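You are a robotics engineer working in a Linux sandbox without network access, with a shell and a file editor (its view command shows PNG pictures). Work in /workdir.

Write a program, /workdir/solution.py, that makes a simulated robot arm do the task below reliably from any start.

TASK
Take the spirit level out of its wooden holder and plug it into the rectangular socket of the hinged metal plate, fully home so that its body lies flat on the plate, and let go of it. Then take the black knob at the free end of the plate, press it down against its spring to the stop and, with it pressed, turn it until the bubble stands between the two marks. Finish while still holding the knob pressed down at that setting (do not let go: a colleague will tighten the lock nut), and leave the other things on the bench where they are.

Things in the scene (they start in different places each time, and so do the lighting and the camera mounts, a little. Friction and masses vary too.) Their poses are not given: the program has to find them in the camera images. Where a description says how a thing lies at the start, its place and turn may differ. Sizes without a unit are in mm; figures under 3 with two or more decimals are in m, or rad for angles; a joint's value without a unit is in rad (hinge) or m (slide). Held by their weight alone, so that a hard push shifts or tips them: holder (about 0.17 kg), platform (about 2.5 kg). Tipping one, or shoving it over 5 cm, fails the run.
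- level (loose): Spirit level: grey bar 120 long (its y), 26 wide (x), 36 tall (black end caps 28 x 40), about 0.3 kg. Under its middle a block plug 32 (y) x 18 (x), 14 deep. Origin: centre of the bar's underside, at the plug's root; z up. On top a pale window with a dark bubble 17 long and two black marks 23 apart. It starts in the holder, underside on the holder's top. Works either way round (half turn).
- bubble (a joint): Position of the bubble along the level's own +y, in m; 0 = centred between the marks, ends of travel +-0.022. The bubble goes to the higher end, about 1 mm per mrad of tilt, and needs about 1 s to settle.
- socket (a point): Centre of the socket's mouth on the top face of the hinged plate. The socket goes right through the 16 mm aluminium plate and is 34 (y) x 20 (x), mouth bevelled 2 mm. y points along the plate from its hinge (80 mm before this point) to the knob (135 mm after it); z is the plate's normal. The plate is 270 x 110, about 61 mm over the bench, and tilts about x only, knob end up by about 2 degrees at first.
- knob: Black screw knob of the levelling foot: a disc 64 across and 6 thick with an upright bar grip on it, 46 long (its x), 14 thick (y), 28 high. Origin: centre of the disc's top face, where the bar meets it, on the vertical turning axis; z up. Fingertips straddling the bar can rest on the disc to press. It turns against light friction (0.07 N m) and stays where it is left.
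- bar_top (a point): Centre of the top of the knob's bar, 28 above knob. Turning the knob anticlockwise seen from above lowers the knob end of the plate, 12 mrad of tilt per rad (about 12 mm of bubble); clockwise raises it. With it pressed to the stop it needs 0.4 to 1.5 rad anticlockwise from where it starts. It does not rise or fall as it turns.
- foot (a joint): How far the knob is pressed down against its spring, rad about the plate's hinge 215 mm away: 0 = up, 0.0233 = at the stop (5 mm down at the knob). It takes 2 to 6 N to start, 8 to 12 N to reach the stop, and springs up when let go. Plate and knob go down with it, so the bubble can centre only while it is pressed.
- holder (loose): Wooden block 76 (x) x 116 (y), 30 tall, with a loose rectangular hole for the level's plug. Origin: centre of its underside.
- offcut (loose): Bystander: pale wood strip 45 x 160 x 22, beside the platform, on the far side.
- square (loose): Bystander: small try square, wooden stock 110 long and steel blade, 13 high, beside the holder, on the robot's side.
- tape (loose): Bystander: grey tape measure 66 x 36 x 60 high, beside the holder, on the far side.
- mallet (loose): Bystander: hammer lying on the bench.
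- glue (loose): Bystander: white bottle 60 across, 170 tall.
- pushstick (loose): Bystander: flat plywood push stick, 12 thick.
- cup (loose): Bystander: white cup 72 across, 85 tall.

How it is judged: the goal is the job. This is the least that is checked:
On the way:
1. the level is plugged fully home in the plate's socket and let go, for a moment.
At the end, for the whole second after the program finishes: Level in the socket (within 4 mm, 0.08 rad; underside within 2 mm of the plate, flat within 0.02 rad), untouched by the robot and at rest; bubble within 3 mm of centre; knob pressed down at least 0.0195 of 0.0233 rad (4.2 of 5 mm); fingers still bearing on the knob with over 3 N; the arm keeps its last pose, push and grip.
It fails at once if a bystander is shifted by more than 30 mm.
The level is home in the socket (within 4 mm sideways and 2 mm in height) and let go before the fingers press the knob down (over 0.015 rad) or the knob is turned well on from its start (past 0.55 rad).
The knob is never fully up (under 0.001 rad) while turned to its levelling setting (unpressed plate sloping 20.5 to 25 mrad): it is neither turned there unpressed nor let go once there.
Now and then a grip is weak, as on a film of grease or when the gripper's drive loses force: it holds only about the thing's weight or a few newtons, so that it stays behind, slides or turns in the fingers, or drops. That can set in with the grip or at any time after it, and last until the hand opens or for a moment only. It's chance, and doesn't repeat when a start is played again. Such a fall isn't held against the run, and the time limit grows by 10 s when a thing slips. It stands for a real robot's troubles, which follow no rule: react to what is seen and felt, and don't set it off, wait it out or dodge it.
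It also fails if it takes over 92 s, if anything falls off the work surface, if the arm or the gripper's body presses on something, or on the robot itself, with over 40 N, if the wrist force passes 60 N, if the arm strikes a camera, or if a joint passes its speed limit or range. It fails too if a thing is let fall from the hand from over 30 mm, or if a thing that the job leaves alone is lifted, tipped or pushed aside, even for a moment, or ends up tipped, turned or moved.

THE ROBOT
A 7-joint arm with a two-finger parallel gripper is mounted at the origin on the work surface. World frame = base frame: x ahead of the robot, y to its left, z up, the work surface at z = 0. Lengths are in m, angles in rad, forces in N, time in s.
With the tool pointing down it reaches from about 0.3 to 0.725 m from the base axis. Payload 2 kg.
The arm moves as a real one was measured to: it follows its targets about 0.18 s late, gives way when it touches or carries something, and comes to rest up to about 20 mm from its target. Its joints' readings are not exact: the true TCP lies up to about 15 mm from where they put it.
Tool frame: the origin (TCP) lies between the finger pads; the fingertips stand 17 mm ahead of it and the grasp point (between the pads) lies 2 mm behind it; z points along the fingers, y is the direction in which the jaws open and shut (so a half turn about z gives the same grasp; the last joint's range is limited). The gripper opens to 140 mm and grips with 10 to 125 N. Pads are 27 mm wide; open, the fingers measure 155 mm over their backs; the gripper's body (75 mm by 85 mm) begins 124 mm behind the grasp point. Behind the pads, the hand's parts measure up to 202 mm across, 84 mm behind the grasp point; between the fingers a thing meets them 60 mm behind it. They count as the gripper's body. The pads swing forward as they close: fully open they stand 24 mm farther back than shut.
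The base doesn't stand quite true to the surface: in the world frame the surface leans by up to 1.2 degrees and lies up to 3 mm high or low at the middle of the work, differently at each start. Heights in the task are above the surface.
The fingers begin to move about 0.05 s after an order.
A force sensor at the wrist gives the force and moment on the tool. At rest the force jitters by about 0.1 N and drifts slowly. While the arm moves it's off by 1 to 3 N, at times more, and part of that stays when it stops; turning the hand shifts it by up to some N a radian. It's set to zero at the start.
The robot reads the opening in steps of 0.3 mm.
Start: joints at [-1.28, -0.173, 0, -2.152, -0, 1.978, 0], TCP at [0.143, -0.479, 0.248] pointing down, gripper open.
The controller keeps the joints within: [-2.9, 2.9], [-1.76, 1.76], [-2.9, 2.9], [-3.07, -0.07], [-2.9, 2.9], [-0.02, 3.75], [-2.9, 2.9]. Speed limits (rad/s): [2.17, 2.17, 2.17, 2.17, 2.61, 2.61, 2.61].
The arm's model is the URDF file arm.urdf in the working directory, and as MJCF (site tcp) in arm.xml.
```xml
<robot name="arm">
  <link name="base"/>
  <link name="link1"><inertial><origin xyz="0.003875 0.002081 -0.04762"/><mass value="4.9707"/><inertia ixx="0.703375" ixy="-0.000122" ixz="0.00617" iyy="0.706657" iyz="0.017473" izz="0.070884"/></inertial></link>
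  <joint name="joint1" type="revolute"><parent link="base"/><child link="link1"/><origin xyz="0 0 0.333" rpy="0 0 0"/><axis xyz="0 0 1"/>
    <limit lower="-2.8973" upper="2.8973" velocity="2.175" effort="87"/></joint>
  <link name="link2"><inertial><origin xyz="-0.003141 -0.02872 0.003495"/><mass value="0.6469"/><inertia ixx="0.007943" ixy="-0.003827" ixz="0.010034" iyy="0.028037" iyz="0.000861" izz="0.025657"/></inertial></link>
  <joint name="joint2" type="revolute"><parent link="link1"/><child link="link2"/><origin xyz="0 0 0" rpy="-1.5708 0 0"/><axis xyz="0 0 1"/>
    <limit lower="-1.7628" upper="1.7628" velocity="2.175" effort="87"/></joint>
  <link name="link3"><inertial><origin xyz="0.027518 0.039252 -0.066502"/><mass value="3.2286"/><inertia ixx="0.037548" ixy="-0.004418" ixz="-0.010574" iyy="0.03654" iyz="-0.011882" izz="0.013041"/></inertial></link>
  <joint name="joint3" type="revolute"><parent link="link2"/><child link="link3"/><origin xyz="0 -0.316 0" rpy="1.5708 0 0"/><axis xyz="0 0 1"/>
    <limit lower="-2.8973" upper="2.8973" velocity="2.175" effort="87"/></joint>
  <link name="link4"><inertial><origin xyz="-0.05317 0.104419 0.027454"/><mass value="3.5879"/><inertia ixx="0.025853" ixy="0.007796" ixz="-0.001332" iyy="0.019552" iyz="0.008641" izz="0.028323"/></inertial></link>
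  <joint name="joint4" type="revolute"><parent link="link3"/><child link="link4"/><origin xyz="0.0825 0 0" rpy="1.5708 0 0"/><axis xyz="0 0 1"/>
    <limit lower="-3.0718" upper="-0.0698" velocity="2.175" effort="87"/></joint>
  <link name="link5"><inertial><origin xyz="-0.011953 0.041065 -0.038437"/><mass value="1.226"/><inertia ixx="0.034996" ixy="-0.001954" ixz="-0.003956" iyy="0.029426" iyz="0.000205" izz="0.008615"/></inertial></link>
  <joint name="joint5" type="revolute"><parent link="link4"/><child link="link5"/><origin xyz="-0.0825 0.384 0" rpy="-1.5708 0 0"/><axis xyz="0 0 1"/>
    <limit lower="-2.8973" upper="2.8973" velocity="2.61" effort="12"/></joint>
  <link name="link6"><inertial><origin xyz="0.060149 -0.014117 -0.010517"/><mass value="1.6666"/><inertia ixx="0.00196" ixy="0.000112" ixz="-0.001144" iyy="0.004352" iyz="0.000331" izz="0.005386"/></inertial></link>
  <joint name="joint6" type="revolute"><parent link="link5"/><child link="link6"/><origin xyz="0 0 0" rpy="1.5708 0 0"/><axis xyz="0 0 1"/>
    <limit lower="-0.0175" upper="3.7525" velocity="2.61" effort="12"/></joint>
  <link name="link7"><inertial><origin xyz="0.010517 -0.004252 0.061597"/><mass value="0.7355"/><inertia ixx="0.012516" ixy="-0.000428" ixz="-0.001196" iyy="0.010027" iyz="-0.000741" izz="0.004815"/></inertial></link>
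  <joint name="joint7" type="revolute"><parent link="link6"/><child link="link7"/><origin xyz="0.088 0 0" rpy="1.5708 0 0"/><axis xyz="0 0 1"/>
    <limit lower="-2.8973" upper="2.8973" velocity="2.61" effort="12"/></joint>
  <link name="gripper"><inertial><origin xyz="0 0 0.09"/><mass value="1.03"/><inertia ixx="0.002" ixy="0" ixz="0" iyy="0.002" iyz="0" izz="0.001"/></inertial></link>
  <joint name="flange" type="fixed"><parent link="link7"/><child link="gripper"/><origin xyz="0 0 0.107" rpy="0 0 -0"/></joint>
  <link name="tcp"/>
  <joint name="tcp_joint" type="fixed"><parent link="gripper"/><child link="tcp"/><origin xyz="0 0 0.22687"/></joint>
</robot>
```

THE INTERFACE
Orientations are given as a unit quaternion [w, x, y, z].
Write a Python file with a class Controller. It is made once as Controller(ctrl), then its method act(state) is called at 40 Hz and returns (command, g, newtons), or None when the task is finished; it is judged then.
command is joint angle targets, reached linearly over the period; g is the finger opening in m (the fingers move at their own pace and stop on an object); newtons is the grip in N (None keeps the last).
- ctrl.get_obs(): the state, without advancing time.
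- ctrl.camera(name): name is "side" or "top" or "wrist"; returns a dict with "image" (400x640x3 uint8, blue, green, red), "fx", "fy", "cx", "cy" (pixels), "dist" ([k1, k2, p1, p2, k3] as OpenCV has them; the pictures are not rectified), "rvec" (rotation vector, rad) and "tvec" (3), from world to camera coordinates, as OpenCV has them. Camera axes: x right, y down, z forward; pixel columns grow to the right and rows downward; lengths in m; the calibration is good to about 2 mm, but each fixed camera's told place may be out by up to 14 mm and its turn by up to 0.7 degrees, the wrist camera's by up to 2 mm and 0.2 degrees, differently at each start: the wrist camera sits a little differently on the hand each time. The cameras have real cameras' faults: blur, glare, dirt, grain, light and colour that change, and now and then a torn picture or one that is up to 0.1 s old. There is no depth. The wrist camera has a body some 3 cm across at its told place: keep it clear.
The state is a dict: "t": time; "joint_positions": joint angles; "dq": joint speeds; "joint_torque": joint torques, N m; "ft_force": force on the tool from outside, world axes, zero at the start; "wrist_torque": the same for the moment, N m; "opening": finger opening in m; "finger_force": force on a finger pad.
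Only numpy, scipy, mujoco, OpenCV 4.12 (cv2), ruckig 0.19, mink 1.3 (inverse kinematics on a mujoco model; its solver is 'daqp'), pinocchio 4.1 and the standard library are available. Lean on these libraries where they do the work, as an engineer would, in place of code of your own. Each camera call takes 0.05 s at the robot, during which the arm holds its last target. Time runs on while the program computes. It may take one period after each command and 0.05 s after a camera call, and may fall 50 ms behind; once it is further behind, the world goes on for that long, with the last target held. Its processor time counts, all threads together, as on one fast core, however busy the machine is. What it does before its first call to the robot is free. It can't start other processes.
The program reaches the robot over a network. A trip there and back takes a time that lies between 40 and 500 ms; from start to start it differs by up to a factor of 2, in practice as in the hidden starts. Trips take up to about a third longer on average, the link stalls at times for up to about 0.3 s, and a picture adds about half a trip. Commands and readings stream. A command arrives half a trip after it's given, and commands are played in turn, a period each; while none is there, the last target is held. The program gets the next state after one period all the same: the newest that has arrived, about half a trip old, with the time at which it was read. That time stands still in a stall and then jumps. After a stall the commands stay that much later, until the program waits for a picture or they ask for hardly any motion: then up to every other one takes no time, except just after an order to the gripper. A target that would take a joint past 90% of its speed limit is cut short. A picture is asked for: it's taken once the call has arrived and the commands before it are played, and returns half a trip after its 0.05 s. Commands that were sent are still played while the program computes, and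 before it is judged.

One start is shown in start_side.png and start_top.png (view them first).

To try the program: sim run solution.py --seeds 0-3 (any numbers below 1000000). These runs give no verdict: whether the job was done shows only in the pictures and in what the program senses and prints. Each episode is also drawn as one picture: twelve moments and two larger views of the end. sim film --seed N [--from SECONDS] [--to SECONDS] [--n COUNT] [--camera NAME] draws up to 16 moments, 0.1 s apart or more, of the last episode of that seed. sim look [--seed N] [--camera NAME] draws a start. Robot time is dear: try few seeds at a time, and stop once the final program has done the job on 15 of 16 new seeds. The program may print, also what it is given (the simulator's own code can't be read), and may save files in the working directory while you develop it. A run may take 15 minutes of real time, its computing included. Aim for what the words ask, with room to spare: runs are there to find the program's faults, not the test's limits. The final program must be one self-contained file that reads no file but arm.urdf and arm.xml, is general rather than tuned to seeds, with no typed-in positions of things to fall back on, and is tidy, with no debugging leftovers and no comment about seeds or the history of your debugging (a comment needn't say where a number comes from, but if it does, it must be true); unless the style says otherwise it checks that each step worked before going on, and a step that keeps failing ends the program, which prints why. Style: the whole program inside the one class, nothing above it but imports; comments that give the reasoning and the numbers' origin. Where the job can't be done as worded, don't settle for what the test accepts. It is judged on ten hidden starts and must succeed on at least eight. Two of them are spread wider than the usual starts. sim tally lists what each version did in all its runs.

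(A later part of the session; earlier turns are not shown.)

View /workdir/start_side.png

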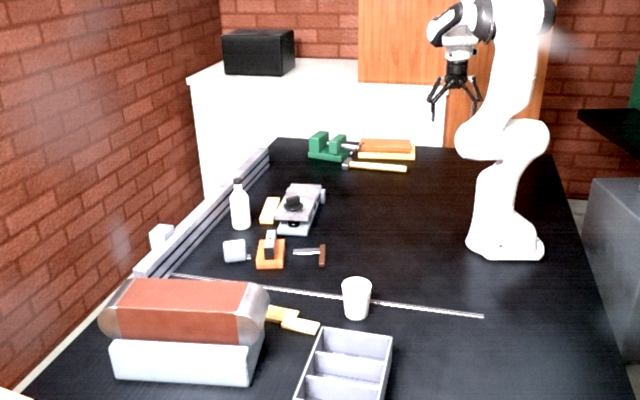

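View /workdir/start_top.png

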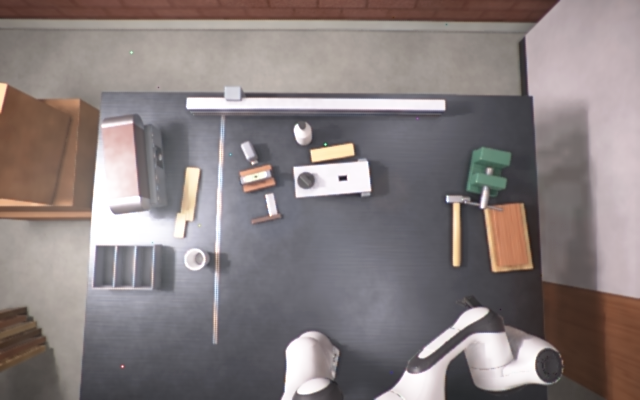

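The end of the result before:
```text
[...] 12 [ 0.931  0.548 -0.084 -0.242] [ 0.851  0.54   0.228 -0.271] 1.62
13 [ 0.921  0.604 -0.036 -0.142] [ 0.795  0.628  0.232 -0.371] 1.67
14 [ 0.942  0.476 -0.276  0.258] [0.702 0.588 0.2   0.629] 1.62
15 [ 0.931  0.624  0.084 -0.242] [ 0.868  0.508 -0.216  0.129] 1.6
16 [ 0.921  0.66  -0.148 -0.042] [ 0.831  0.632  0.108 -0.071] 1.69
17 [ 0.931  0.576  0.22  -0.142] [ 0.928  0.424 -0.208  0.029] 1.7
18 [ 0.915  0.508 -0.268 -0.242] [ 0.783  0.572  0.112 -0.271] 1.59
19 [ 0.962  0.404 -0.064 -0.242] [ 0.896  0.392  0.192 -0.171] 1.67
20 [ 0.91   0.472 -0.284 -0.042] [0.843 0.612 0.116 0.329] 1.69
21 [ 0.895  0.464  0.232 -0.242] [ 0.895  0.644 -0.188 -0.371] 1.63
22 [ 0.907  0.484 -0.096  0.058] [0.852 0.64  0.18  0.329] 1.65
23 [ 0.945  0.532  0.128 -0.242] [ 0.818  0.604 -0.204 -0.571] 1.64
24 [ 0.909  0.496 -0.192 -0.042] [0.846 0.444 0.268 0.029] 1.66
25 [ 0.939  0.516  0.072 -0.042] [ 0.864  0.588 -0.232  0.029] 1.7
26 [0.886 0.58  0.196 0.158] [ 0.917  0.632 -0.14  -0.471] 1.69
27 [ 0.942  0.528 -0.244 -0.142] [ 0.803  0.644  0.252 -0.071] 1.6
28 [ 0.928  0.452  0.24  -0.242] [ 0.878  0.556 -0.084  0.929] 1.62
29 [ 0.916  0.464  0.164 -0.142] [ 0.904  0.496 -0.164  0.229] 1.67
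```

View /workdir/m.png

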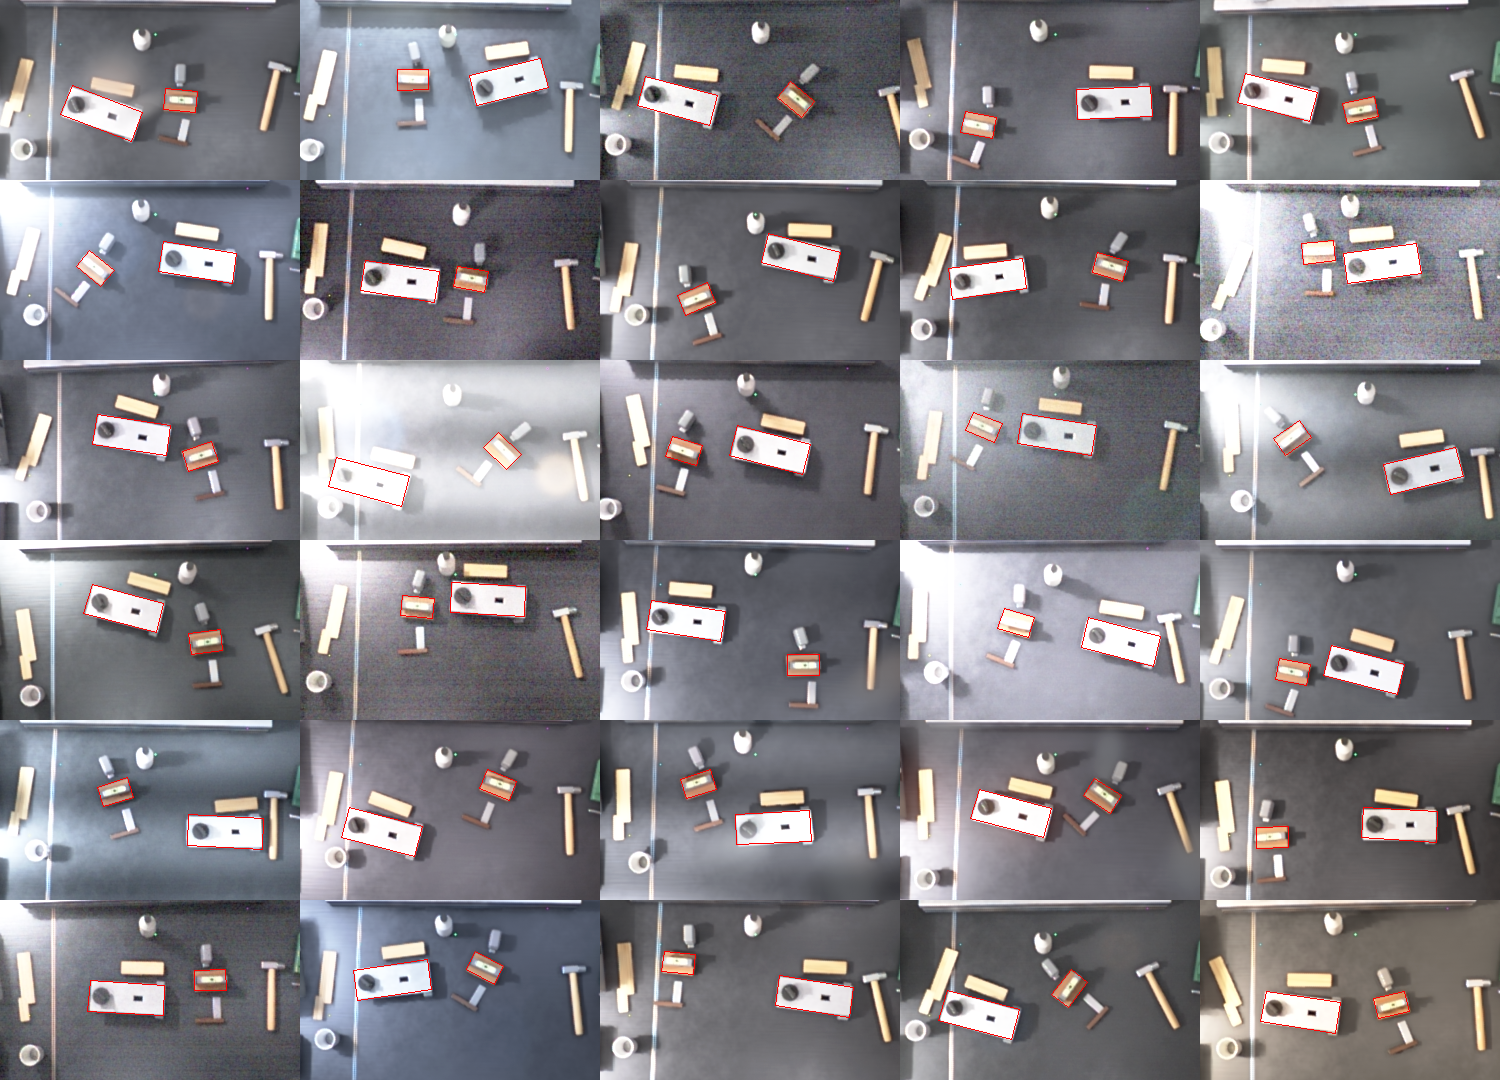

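```bash
cd /workdir; cat > dev/base.py <<'E'
import numpy as np, mujoco, cv2, pickle, time, mink
class Base:
    def __init__(s,ctrl):
        cv2.setNumThreads(1)
        s.c=ctrl; s.m=mujoco.MjModel.from_xml_path('arm.xml'); s.d=mujoco.MjData(s.m)
        s.conf=mink.Configuration(s.m); s.task=mink.FrameTask('tcp','site',1.,.3,lm_damping=1e-3); s.post=mink.PostureTask(s.m,[0,0,.01,0,0,0,0])
        s.post.set_target(np.zeros(7))
        s.g=s.run(); s.log=[]; s.pics=[]; s.grip=(.14,40); s.off=np.zeros(7)
    def fk(s,q):
        s.d.qpos[:]=q; mujoco.mj_kinematics(s.m,s.d); mujoco.mj_comPos(s.m,s.d)
        return s.d.site_xpos[0].copy(), s.d.site_xmat[0].reshape(3,3).copy()
    def ik(s,x):
        c,n=np.cos(x[3]),np.sin(x[3]); R=np.array([[c,n,0],[n,-c,0],[0,0,-1.]])
        s.task.set_target(mink.SE3.from_rotation_and_translation(mink.SO3.from_matrix(R),x[:3])); s.conf.update(s.q)
        for i in range(3): s.conf.integrate_inplace(mink.solve_ik(s.conf,[s.task,s.post],1.,'daqp',1e-8),1.)
        s.q=s.conf.q.copy(); return s.q
    def move(s,x,T):
        x0=s.x.copy(); x=np.array(x,float); n=int(T*40)
        for i in range(1,n+1):
            u=i/n; s.x=x0+(x-x0)*u**3*(10-15*u+6*u*u); yield s.ik(s.x)+s.off
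    def wait(s,T):
        for i in range(int(T*40)): yield s.q+s.off
    def pic(s,n,tag=''):
        c=s.c.camera(n); o=s.c.get_obs(); s.pics.append((n,c,o,tag)); return c
    def act(s,st):
        if not s.log:
            s.q=np.array(st['joint_positions']); p,R=s.fk(s.q); s.x=np.r_[p,np.arctan2(R[1,0],R[0,0])]
        s.st=st; q=next(s.g,None)
        if q is None:
            pickle.dump((s.pics,s.log),open(f'dev/log_{time.time():.0f}.pkl','wb')); return None
        s.log.append((st,q.copy(),s.x.copy())); return q,*s.grip
E
(cat dev/base.py; sed '/^if __name__/,$d' dev/topdet.py; cat <<'E'
class Controller(Base):
    def run(s):
        yield s.q
        p,h=det(s.pic('top')); print(p,h)
        s.grip=(.07,40)
        yaw=h[3]-np.pi/2
        yield from s.move([h[1],h[2],.25,yaw],3); yield from s.wait(.8); s.pic('wrist','h25')
        yield from s.move([h[1],h[2],.13,yaw],1.2); yield from s.wait(.8); s.pic('wrist','h13')
        for ax in range(3):
            x=s.x.copy()
            for d in (.015,-.015,0):
                y=x.copy(); y[ax]+=d; yield from s.move(y,1.); yield from s.wait(.3)
        s.pic('wrist','h13')
        yield from s.move([h[1],h[2],.25,yaw],1.2)
        ey=np.array([-np.sin(p[3]),np.cos(p[3])]); c=np.array(p[1:3])-.045*ey; yaw=p[3]-np.pi/2
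        yield from s.move([*(c+.05*ey),.25,yaw],2); yield from s.wait(.8); s.pic('wrist','p25')
        yield from s.move([*(c+.05*ey),.18,yaw],1); yield from s.wait(.8); s.pic('wrist','p18')
        yield from s.move([*(c),.12,yaw],1); yield from s.wait(.8); s.pic('wrist','p12')
        yield from s.move([*(c),.18,yaw],1)
        s.grip=(.014,40)
        yield from s.move([*(c+.135*ey),.18,p[3]],2); yield from s.wait(.8); s.pic('wrist','k18')
        yield from s.move([*(c+.135*ey),.15,p[3]],1); yield from s.wait(.8); s.pic('wrist','k15')
        yield from s.move([*(c+.135*ey),.15,p[3]+1.],2); yield from s.wait(.8); s.pic('wrist','k15'); s.pic('side')
E
) > dev/probe1.py; sim run dev/probe1.py --seeds 0; ls dev
cat > dev/show.py <<'E'
import pickle,sys,cv2,numpy as np,glob
f=sys.argv[1] if len(sys.argv)>1 and sys.argv[1]!='-' else sorted(glob.glob('dev/log_*.pkl'))[-1]
P=pickle.load(open(f,'rb'))[0]; I=[]
for i,(n,c,o,tag) in enumerate(P):
    if n=='top': continue
    if len(sys.argv)>2 and str(i) not in sys.argv[2].split(','): continue
    im=c['image'].copy(); cv2.putText(im,f"{i} {tag} {o['t']:.1f}",(5,15),0,.5,(0,255,0)); I.append(im)
while len(I)%3: I.append(I[0]*0)
cv2.imwrite('m.png',np.vstack([np.hstack(I[i:i+3]) for i in range(0,len(I),3)]))
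E
python3 dev/show.py
```

View /workdir/m.png

```text
seed 0: ran (37.89 s, 1.48 s of it while the program computed)
  peaks (forces smoothed over 0.04 s; joint_speed as a share of its limit): {'wrist_N': 2.73, 'joint_speed': 0.48}
  printed:
    (np.float32(0.9143909), np.float64(0.46800000000000025), np.float64(0.1640000000000007), np.float64(-0.34159265358979063)) (np.float32(0.91490746), np.float64(0.5160000000000002), np.float64(-0.12799999999999956), np.float64(-0.07079632679489523))
seed 0 drawn, picture: /workdir/pics/film_2_0.png
1 run
base.py
log_1799221607.pkl
p0.pkl
probe0.py
probe1.py
top
topdet.py
```

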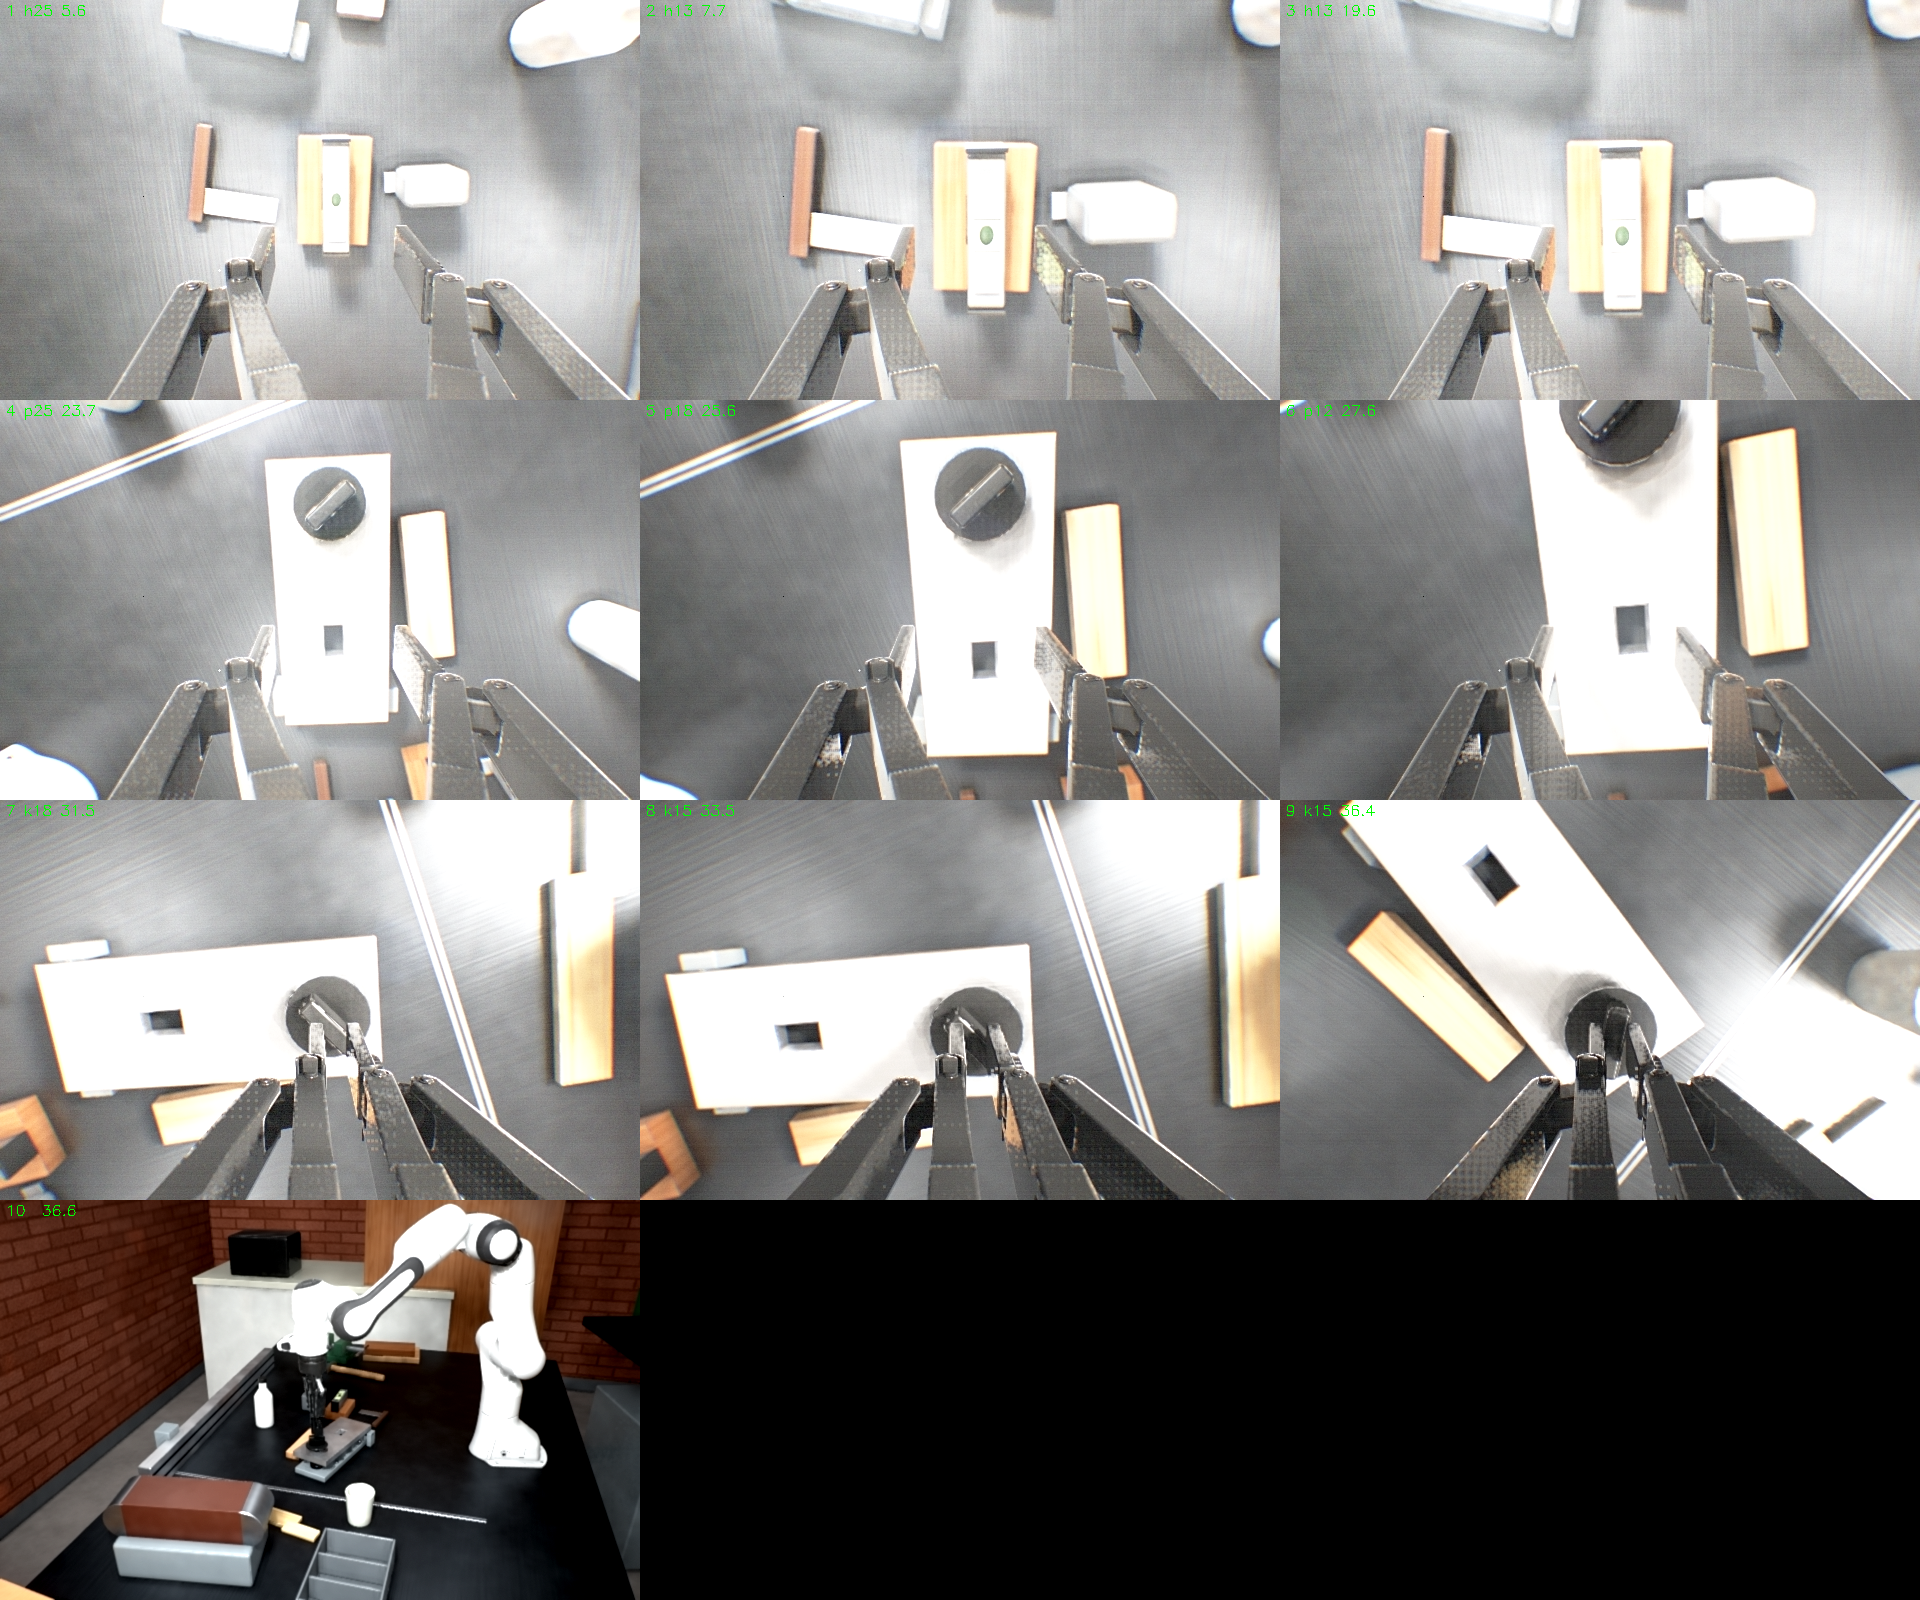

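```bash
cd /workdir; cp dev/log_*.pkl dev/p1.pkl; cat > dev/plot.py <<'E'
import numpy as np, cv2
def plot(t,rows,fn='p.png',W=1800,H=190):
    out=[]; cols=[(0,0,220),(0,160,0),(220,0,0),(0,140,200),(160,0,160),(120,120,0),(0,0,0)]
    for name,Y in rows:
        Y=np.array(Y,float).reshape(len(t),-1); im=np.full((H,W,3),255,np.uint8); lo,hi=Y.min(),Y.max()+1e-9
        X=((t-t[0])/(t[-1]-t[0])*(W-1))
        for s in range(int(t[0])+1,int(t[-1])+1):
            x=int((s-t[0])/(t[-1]-t[0])*(W-1)); cv2.line(im,(x,0),(x,H),(230,230,230)); cv2.putText(im,str(s),(x,H-3),0,.35,(0,0,0))
        if lo<0<hi: y=int(H-5-(0-lo)/(hi-lo)*(H-10)); cv2.line(im,(0,y),(W,y),(190,190,190))
        for k in range(Y.shape[1]): cv2.polylines(im,[np.c_[X,H-5-(Y[:,k]-lo)/(hi-lo)*(H-10)].astype(np.int32)],False,cols[k%7])
        cv2.putText(im,f'{name} [{lo:.4g},{hi:.4g}]',(5,14),0,.5,(0,0,0)); im[-1]=0; out.append(im)
    cv2.imwrite(fn,np.vstack(out))
E
cat > dev/an1.py <<'E'
import sys; sys.path.insert(0,'dev')
from plot import *; import pickle,mujoco
P,L=pickle.load(open('dev/p1.pkl','rb'))
m=mujoco.MjModel.from_xml_path('arm.xml'); d=mujoco.MjData(m)
t=np.array([l[0]['t'] for l in L]); q=np.array([l[0]['joint_positions'] for l in L]); c=np.array([l[1] for l in L]); x=np.array([l[2] for l in L])
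tau=np.array([l[0]['joint_torque'] for l in L]); F=np.array([l[0]['ft_force'] for l in L])
p=[];g=[]
for a in q: d.qpos[:]=a; mujoco.mj_forward(m,d); p.append(d.site_xpos[0].copy()); g.append(d.qfrc_bias.copy())
p=np.array(p); g=np.array(g)
plot(t,[('err',np.clip(p-x[:,:3],-.03,.03)),('qerr1-4',np.clip(c-q,-.05,.05)[:,:4]),('qerr5-7',np.clip(c-q,-.08,.08)[:,4:]),('tau-g',(tau-g)[:,:4]),('tau-g',(tau-g)[:,4:]),('F',F),('dt',np.clip(np.gradient(t),0,.2)),('op',[l[0]['opening'] for l in L])])
k=(t>7.7)&(t<19.7); i0=np.argmax(k)
plot(t[k],[(f'{a}',np.c_[x[k,a],p[k,a]]) for a in range(3)]+[(f'q{a+1}',np.c_[c[k,a],q[k,a]]) for a in (0,1,3,5,6)],'p2.png')
print([l[0]['opening'] for l in L][-1])
cv2.imwrite('m.png',np.hstack([cv2.resize(P[2][1]['image'][120:330,270:420],None,fx=5,fy=5,interpolation=cv2.INTER_CUBIC),cv2.resize(P[5][1]['image'][20:230,270:420],None,fx=5,fy=5,interpolation=cv2.INTER_CUBIC)]))
E
python3 dev/an1.py
```

View /workdir/m.png

View /workdir/p.png

View /workdir/p2.png

```text
0.013984
```

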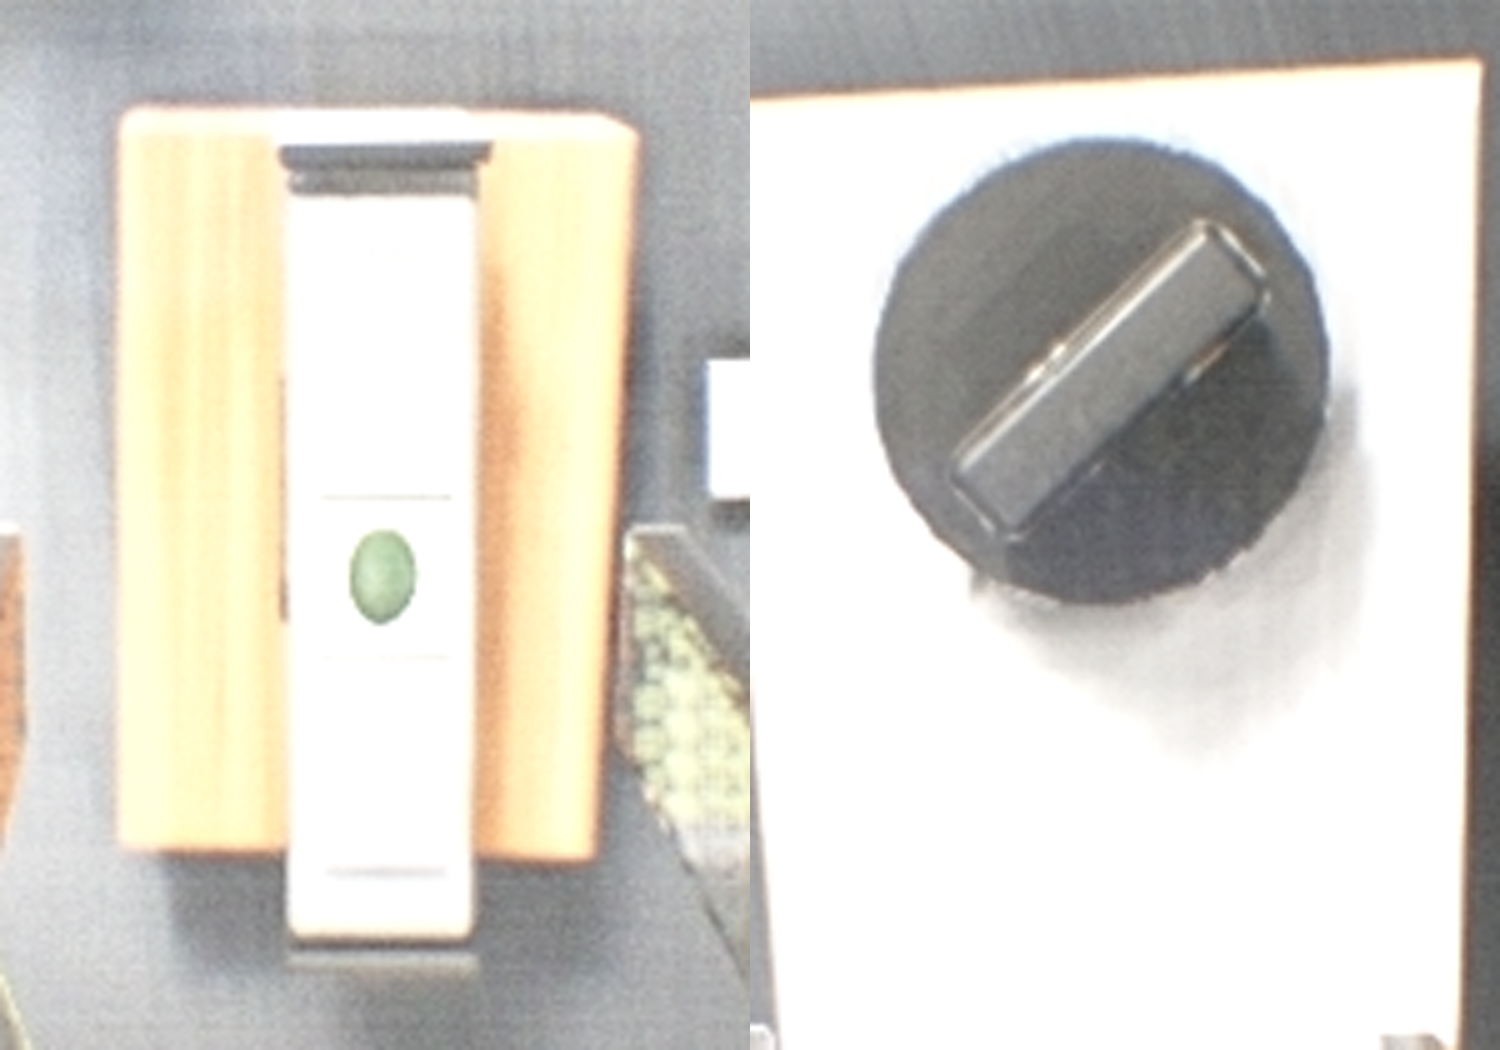

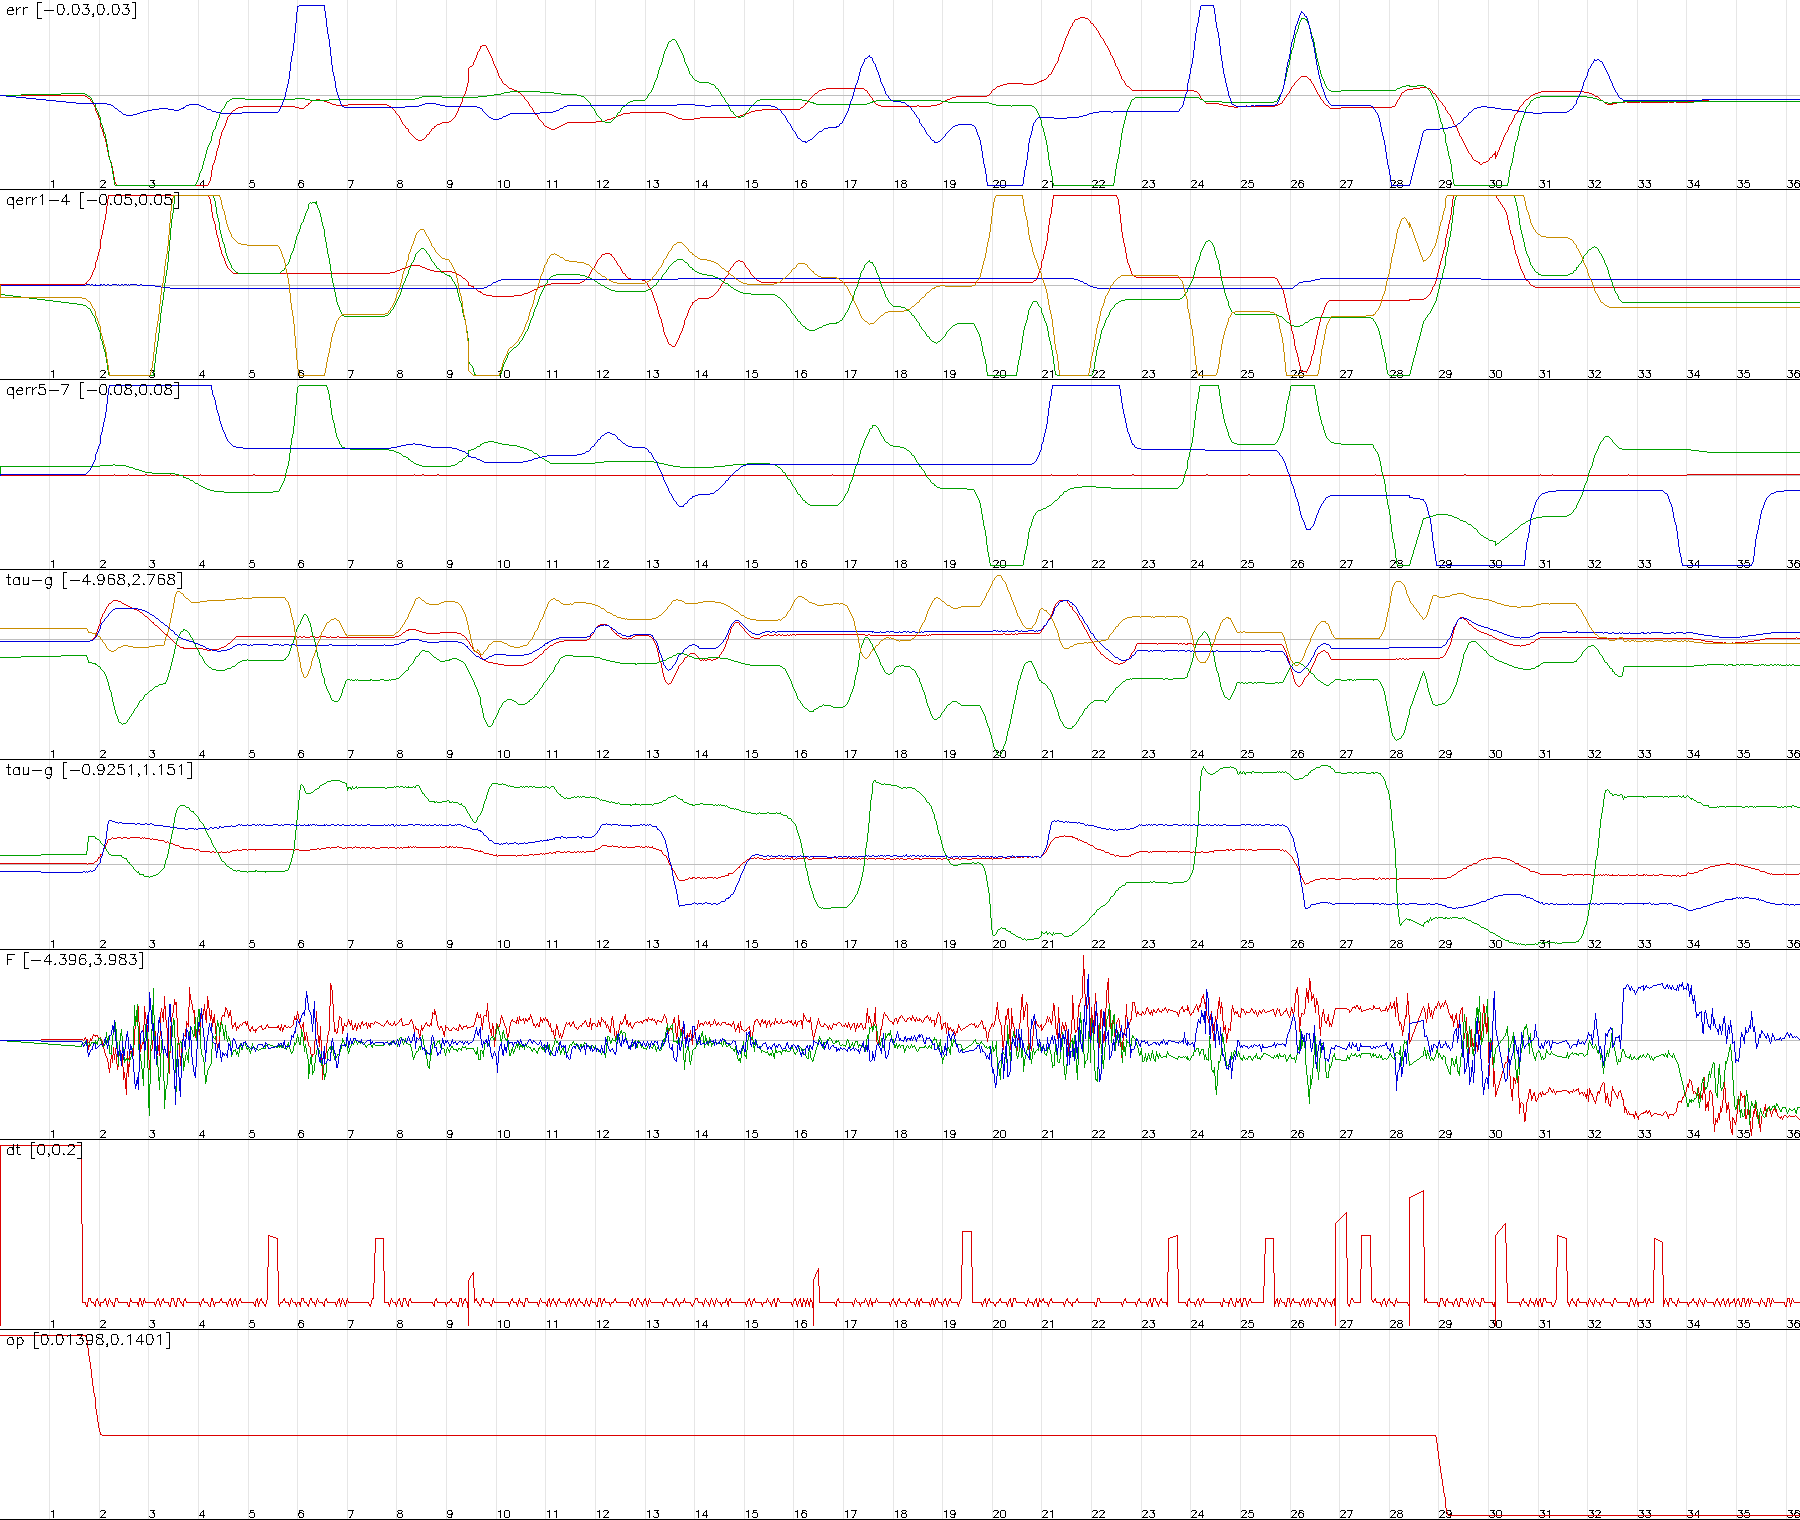

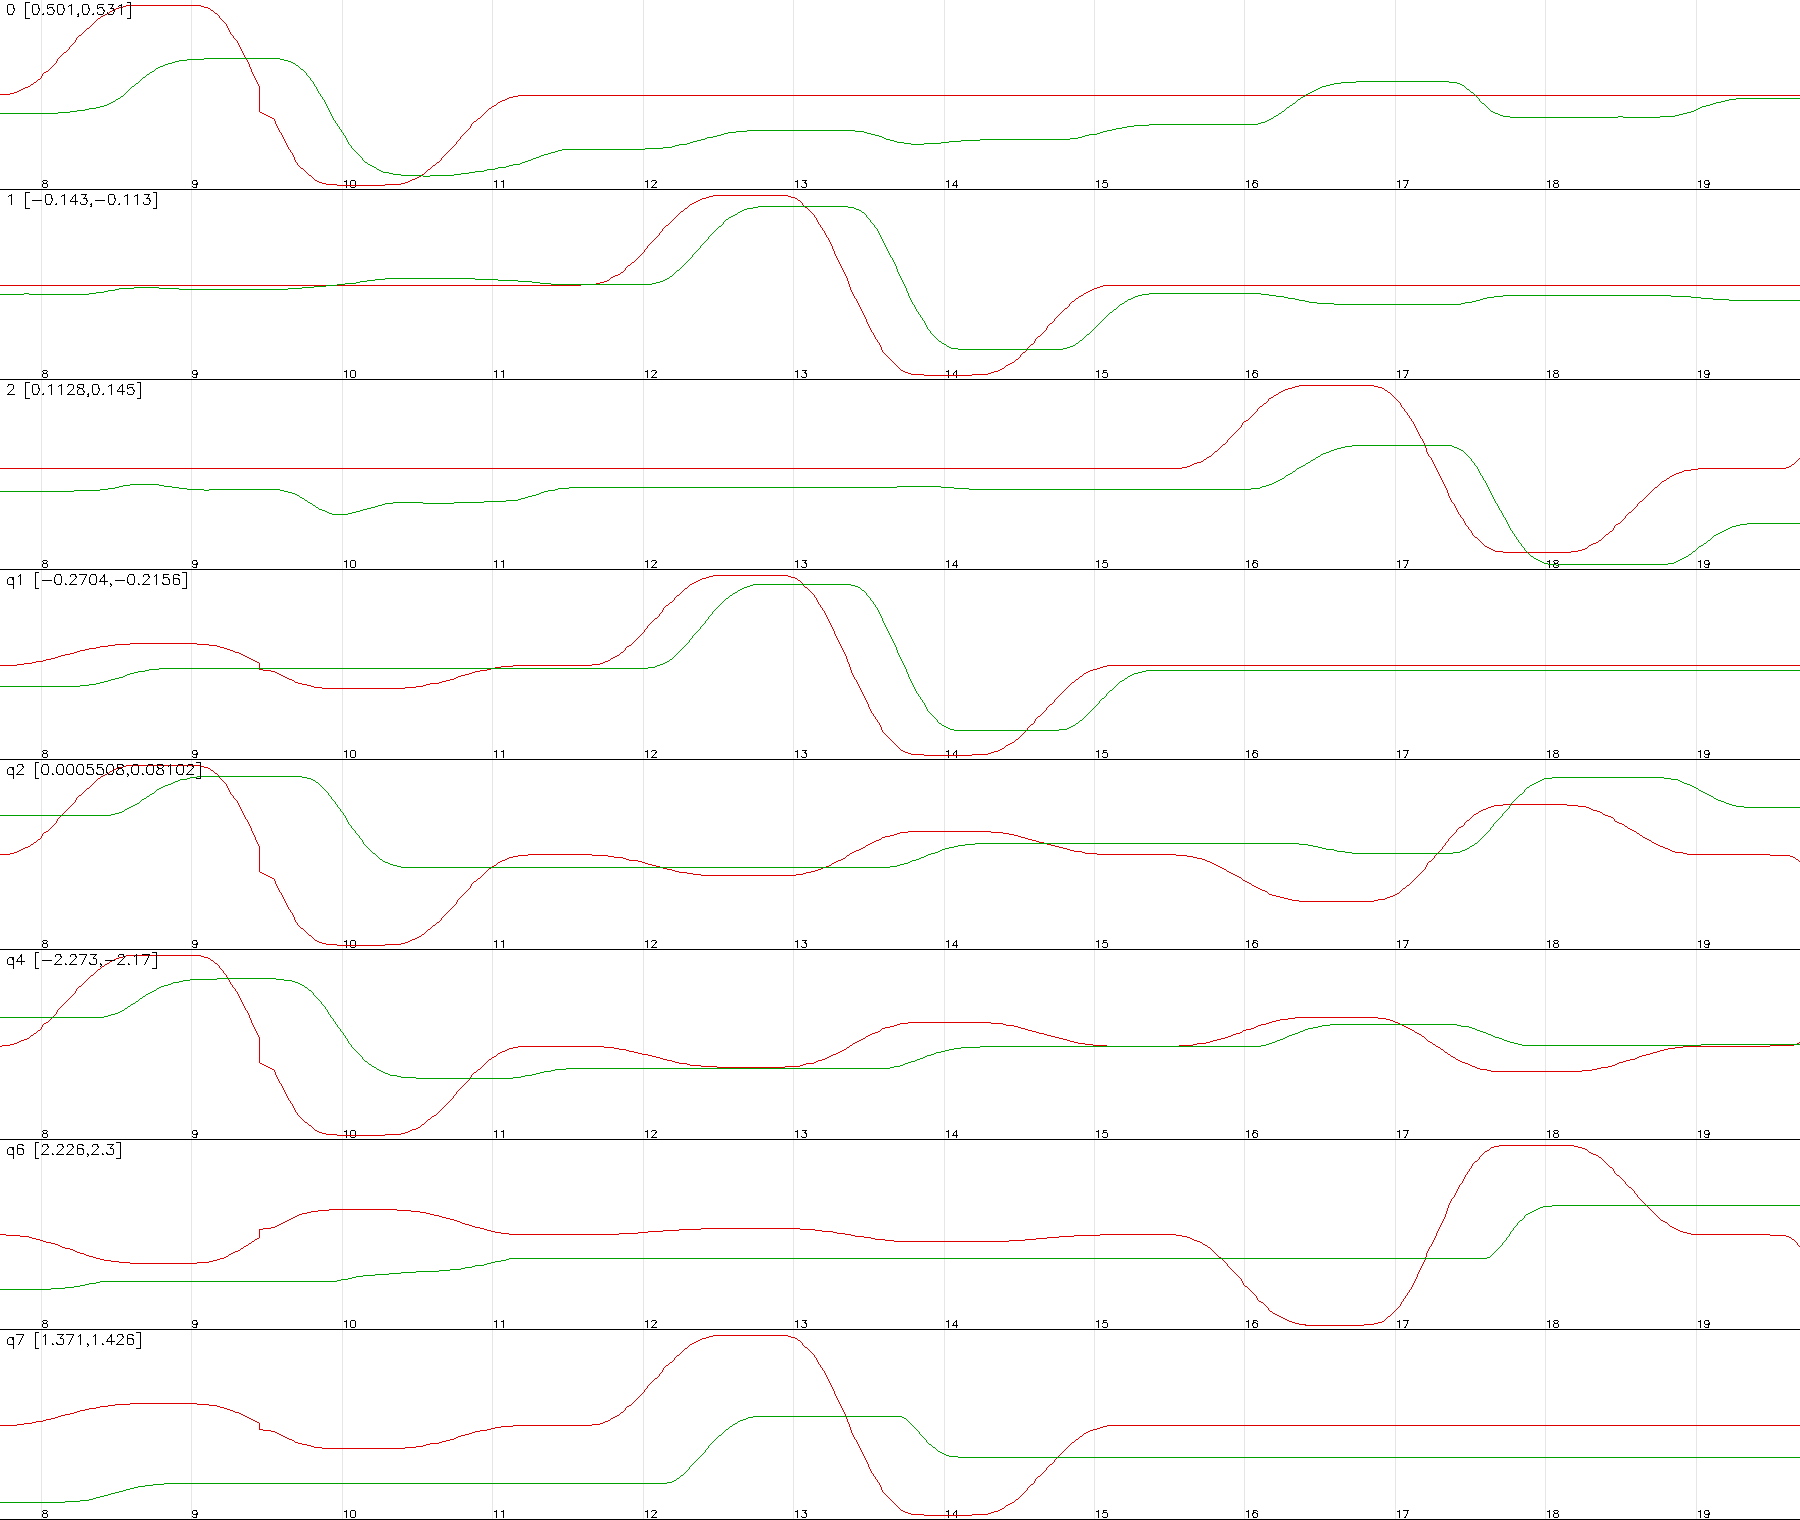

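```bash
cd /workdir; cat > dev/an2.py <<'E'
import sys; sys.path.insert(0,'dev')
from plot import *; import pickle,mujoco
np.set_printoptions(precision=3,suppress=True,linewidth=150)
P,L=pickle.load(open('dev/p1.pkl','rb'))
m=mujoco.MjModel.from_xml_path('arm.xml'); d=mujoco.MjData(m)
t=np.array([l[0]['t'] for l in L]); q=np.array([l[0]['joint_positions'] for l in L]); c=np.array([l[1] for l in L]); dq=np.array([l[0]['dq'] for l in L])
tau=np.array([l[0]['joint_torque'] for l in L])
g=[];J=[];M=[]
for a in q:
    d.qpos[:]=a; mujoco.mj_forward(m,d); g.append(d.qfrc_bias.copy()); jp=np.zeros((3,7)); jr=jp.copy(); mujoco.mj_jacBody(m,d,jp,jr,8); J.append(np.vstack([jp,jr]))
g=np.array(g);J=np.array(J); y=tau-g
ok=np.ones(len(t),bool)
for i in np.where(abs(np.diff(t)-.025)>.015)[0]: ok[max(0,i-8):i+25]=False
for lag in (2,3,4,5,6,7):
  for off in (0,.1,.227):
    A=[];B=[]
    for i in np.where(ok)[0]:
        d.qpos[:]=q[i]; mujoco.mj_forward(m,d); jp=np.zeros((3,7)); jr=jp.copy(); mujoco.mj_jac(m,d,jp,jr,d.xpos[8]+d.xmat[8].reshape(3,3)[:,2]*off,8)
        e=c[i-lag]-q[i]; v=dq[i]
        A.append(np.c_[np.diag(e),jp.T@jp@e,jr.T@jr@e,-np.diag(v),-jp.T@jp@v,-jr.T@jr@v,np.eye(7),-jp[2]]); B.append(y[i])
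    A=np.vstack(A);B=np.hstack(B); w=np.linalg.lstsq(A,B,rcond=None)[0]; print(lag,off,np.std(A@w-B).round(3),w)
for j in range(7):
    print(j,[ (np.median(y[k,j]).round(2),k.sum()) for k in ((dq[:,j]>.02)&(dq[:,j]<.1),(dq[:,j]<-.02)&(dq[:,j]>-.1)) if k.any()])
E
python3 dev/an2.py
```

```text
2 0 0.286 [   4.545   19.909   83.101    7.936 -625.837   31.485    5.793  187.508   -3.604    1.738    3.155    3.423    0.937    9.166    5.434    0.866
   33.023   -0.903   -0.276   -4.042   -0.363    3.015    0.059    0.72     0.102    5.933]
2 0.1 0.292 [   8.116   25.985   87.166    5.891 -399.227   31.173    5.381  167.492   -3.242    2.578    4.289    3.305    0.555   -0.325    5.461    0.784
   28.479   -0.836   -0.265   -3.54    -0.347    2.555    0.004    0.594    0.104    5.008]
2 0.227 0.316 [  17.483   30.726   94.057    7.44  -193.302   28.336    4.817  121.688   -2.744    4.554    4.893   -2.343    0.886   -9.681    4.947    0.67
   19.021   -0.74    -0.238   -3.095   -0.297    2.151   -0.04     0.465    0.107    4.132]
3 0 0.274 [   4.622   21.264   86.561    7.742 -695.986   33.507    6.609  216.515   -4.139    1.608    3.72     1.279    1.15     9.801    5.329    0.878
   34.352   -0.886   -0.297   -3.711   -0.388    2.754    0.057    0.664    0.098    5.45 ]
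3 0.1 0.281 [   8.743   28.3     90.599    5.587 -451.971   32.99     6.101  191.627   -3.706    2.48     4.88     1.611    0.776    0.54     5.329    0.791
   29.308   -0.822   -0.283   -3.149   -0.368    2.239    0.       0.525    0.101    4.407]
3 0.227 0.309 [  19.52    33.472   97.514    7.722 -227.164   29.597    5.397  136.036   -3.102    4.528    5.366   -3.174    1.165   -8.742    4.756    0.669
   18.978   -0.73    -0.249   -2.687   -0.311    1.819   -0.044    0.39     0.105    3.469]
4 0 0.266 [   4.233   22.905   91.12     7.508 -780.715   35.23     7.365  245.69    -4.596    1.392    4.343   -1.356    1.365   10.399    5.041    0.833
   34.304   -0.816   -0.316   -3.375   -0.413    2.493    0.055    0.608    0.094    4.966]
4 0.1 0.274 [   8.839   30.894   94.862    5.27  -517.296   34.479    6.759  215.681   -4.095    2.257    5.475   -0.485    1.009    1.443    5.015    0.748
   28.948   -0.763   -0.299   -2.754   -0.39     1.923   -0.004    0.457    0.098    3.802]
4 0.227 0.306 [  20.928   36.386  101.307    8.036 -270.172   30.532    5.908  149.749   -3.384    4.292    5.773   -4.28     1.428   -7.745    4.406    0.625
   18.124   -0.682   -0.258   -2.279   -0.325    1.491   -0.047    0.318    0.103    2.809]
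5 0 0.265 [   3.207   24.855   96.606    7.385 -873.728   36.509    7.956  271.461   -4.885    1.103    4.965   -4.143    1.584   10.882    4.556    0.722
   32.311   -0.69    -0.33    -3.045   -0.435    2.24     0.054    0.555    0.089    4.487]
5 0.1 0.273 [   8.139   33.675   99.722    5.074 -591.192   35.526    7.272  237.025   -4.337    1.913    6.      -2.74     1.252    2.306    4.513    0.645
   26.997   -0.654   -0.309   -2.368   -0.409    1.62    -0.006    0.393    0.094    3.212]
5 0.227 0.306 [  21.29    39.323  105.125    8.43  -320.034   31.097    6.287  161.493   -3.536    3.83     6.048   -5.552    1.659   -6.754    3.907    0.532
   16.3     -0.594   -0.263   -1.886   -0.337    1.178   -0.05     0.251    0.1      2.17 ]
6 0 0.271 [   1.568   27.032  102.491    7.531 -964.482   37.247    8.289  289.937   -4.933    0.799    5.483   -6.596    1.784   11.179    3.891    0.545
   28.115   -0.513   -0.335   -2.731   -0.452    2.004    0.054    0.505    0.085    4.017]
6 0.1 0.278 [   6.591   36.453  104.7      5.134 -666.628   36.074    7.57   252.91    -4.377    1.504    6.358   -4.809    1.484    3.042    3.843    0.487
   23.297   -0.503   -0.314   -2.008   -0.424    1.341   -0.007    0.336    0.09     2.65 ]
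6 0.227 0.311 [  20.44    42.084  108.586    8.932 -372.825   31.301    6.497  170.057   -3.53     3.198    6.123   -6.833    1.83    -5.835    3.283    0.395
   13.495   -0.474   -0.263   -1.52    -0.345    0.892   -0.05     0.191    0.098    1.569]
7 0 0.283 [   -0.377    29.236   107.981     8.021 -1042.023    37.44      8.338   298.667    -4.729     0.558     5.775    -8.275     1.924    11.264
     3.085     0.325    21.992    -0.312    -0.331    -2.44     -0.46      1.787     0.054     0.459     0.082     3.553]
7 0.1 0.288 [   4.478   38.976  109.181    5.505 -735.978   36.151    7.64   261.627   -4.211    1.121    6.449   -6.377    1.665    3.591    3.047    0.29
   18.069   -0.328   -0.311   -1.683   -0.431    1.094   -0.007    0.286    0.087    2.123]
7 0.227 0.319 [  18.623   44.463  111.346    9.521 -424.407   31.207    6.541  174.848   -3.372    2.51     5.94    -7.964    1.911   -5.033    2.571    0.23
    9.883   -0.336   -0.258   -1.189   -0.349    0.638   -0.049    0.14     0.096    1.014]
0 [(np.float64(0.21), np.int64(84)), (np.float64(-0.88), np.int64(32))]
1 [(np.float64(-0.76), np.int64(133)), (np.float64(-3.03), np.int64(78))]
2 [(np.float64(-1.35), np.int64(2))]
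3 [(np.float64(1.64), np.int64(96)), (np.float64(-0.27), np.int64(82))]
4 []
5 [(np.float64(0.94), np.int64(45)), (np.float64(-0.82), np.int64(50))]
6 [(np.float64(0.46), np.int64(34)), (np.float64(-0.45), np.int64(44))]
```

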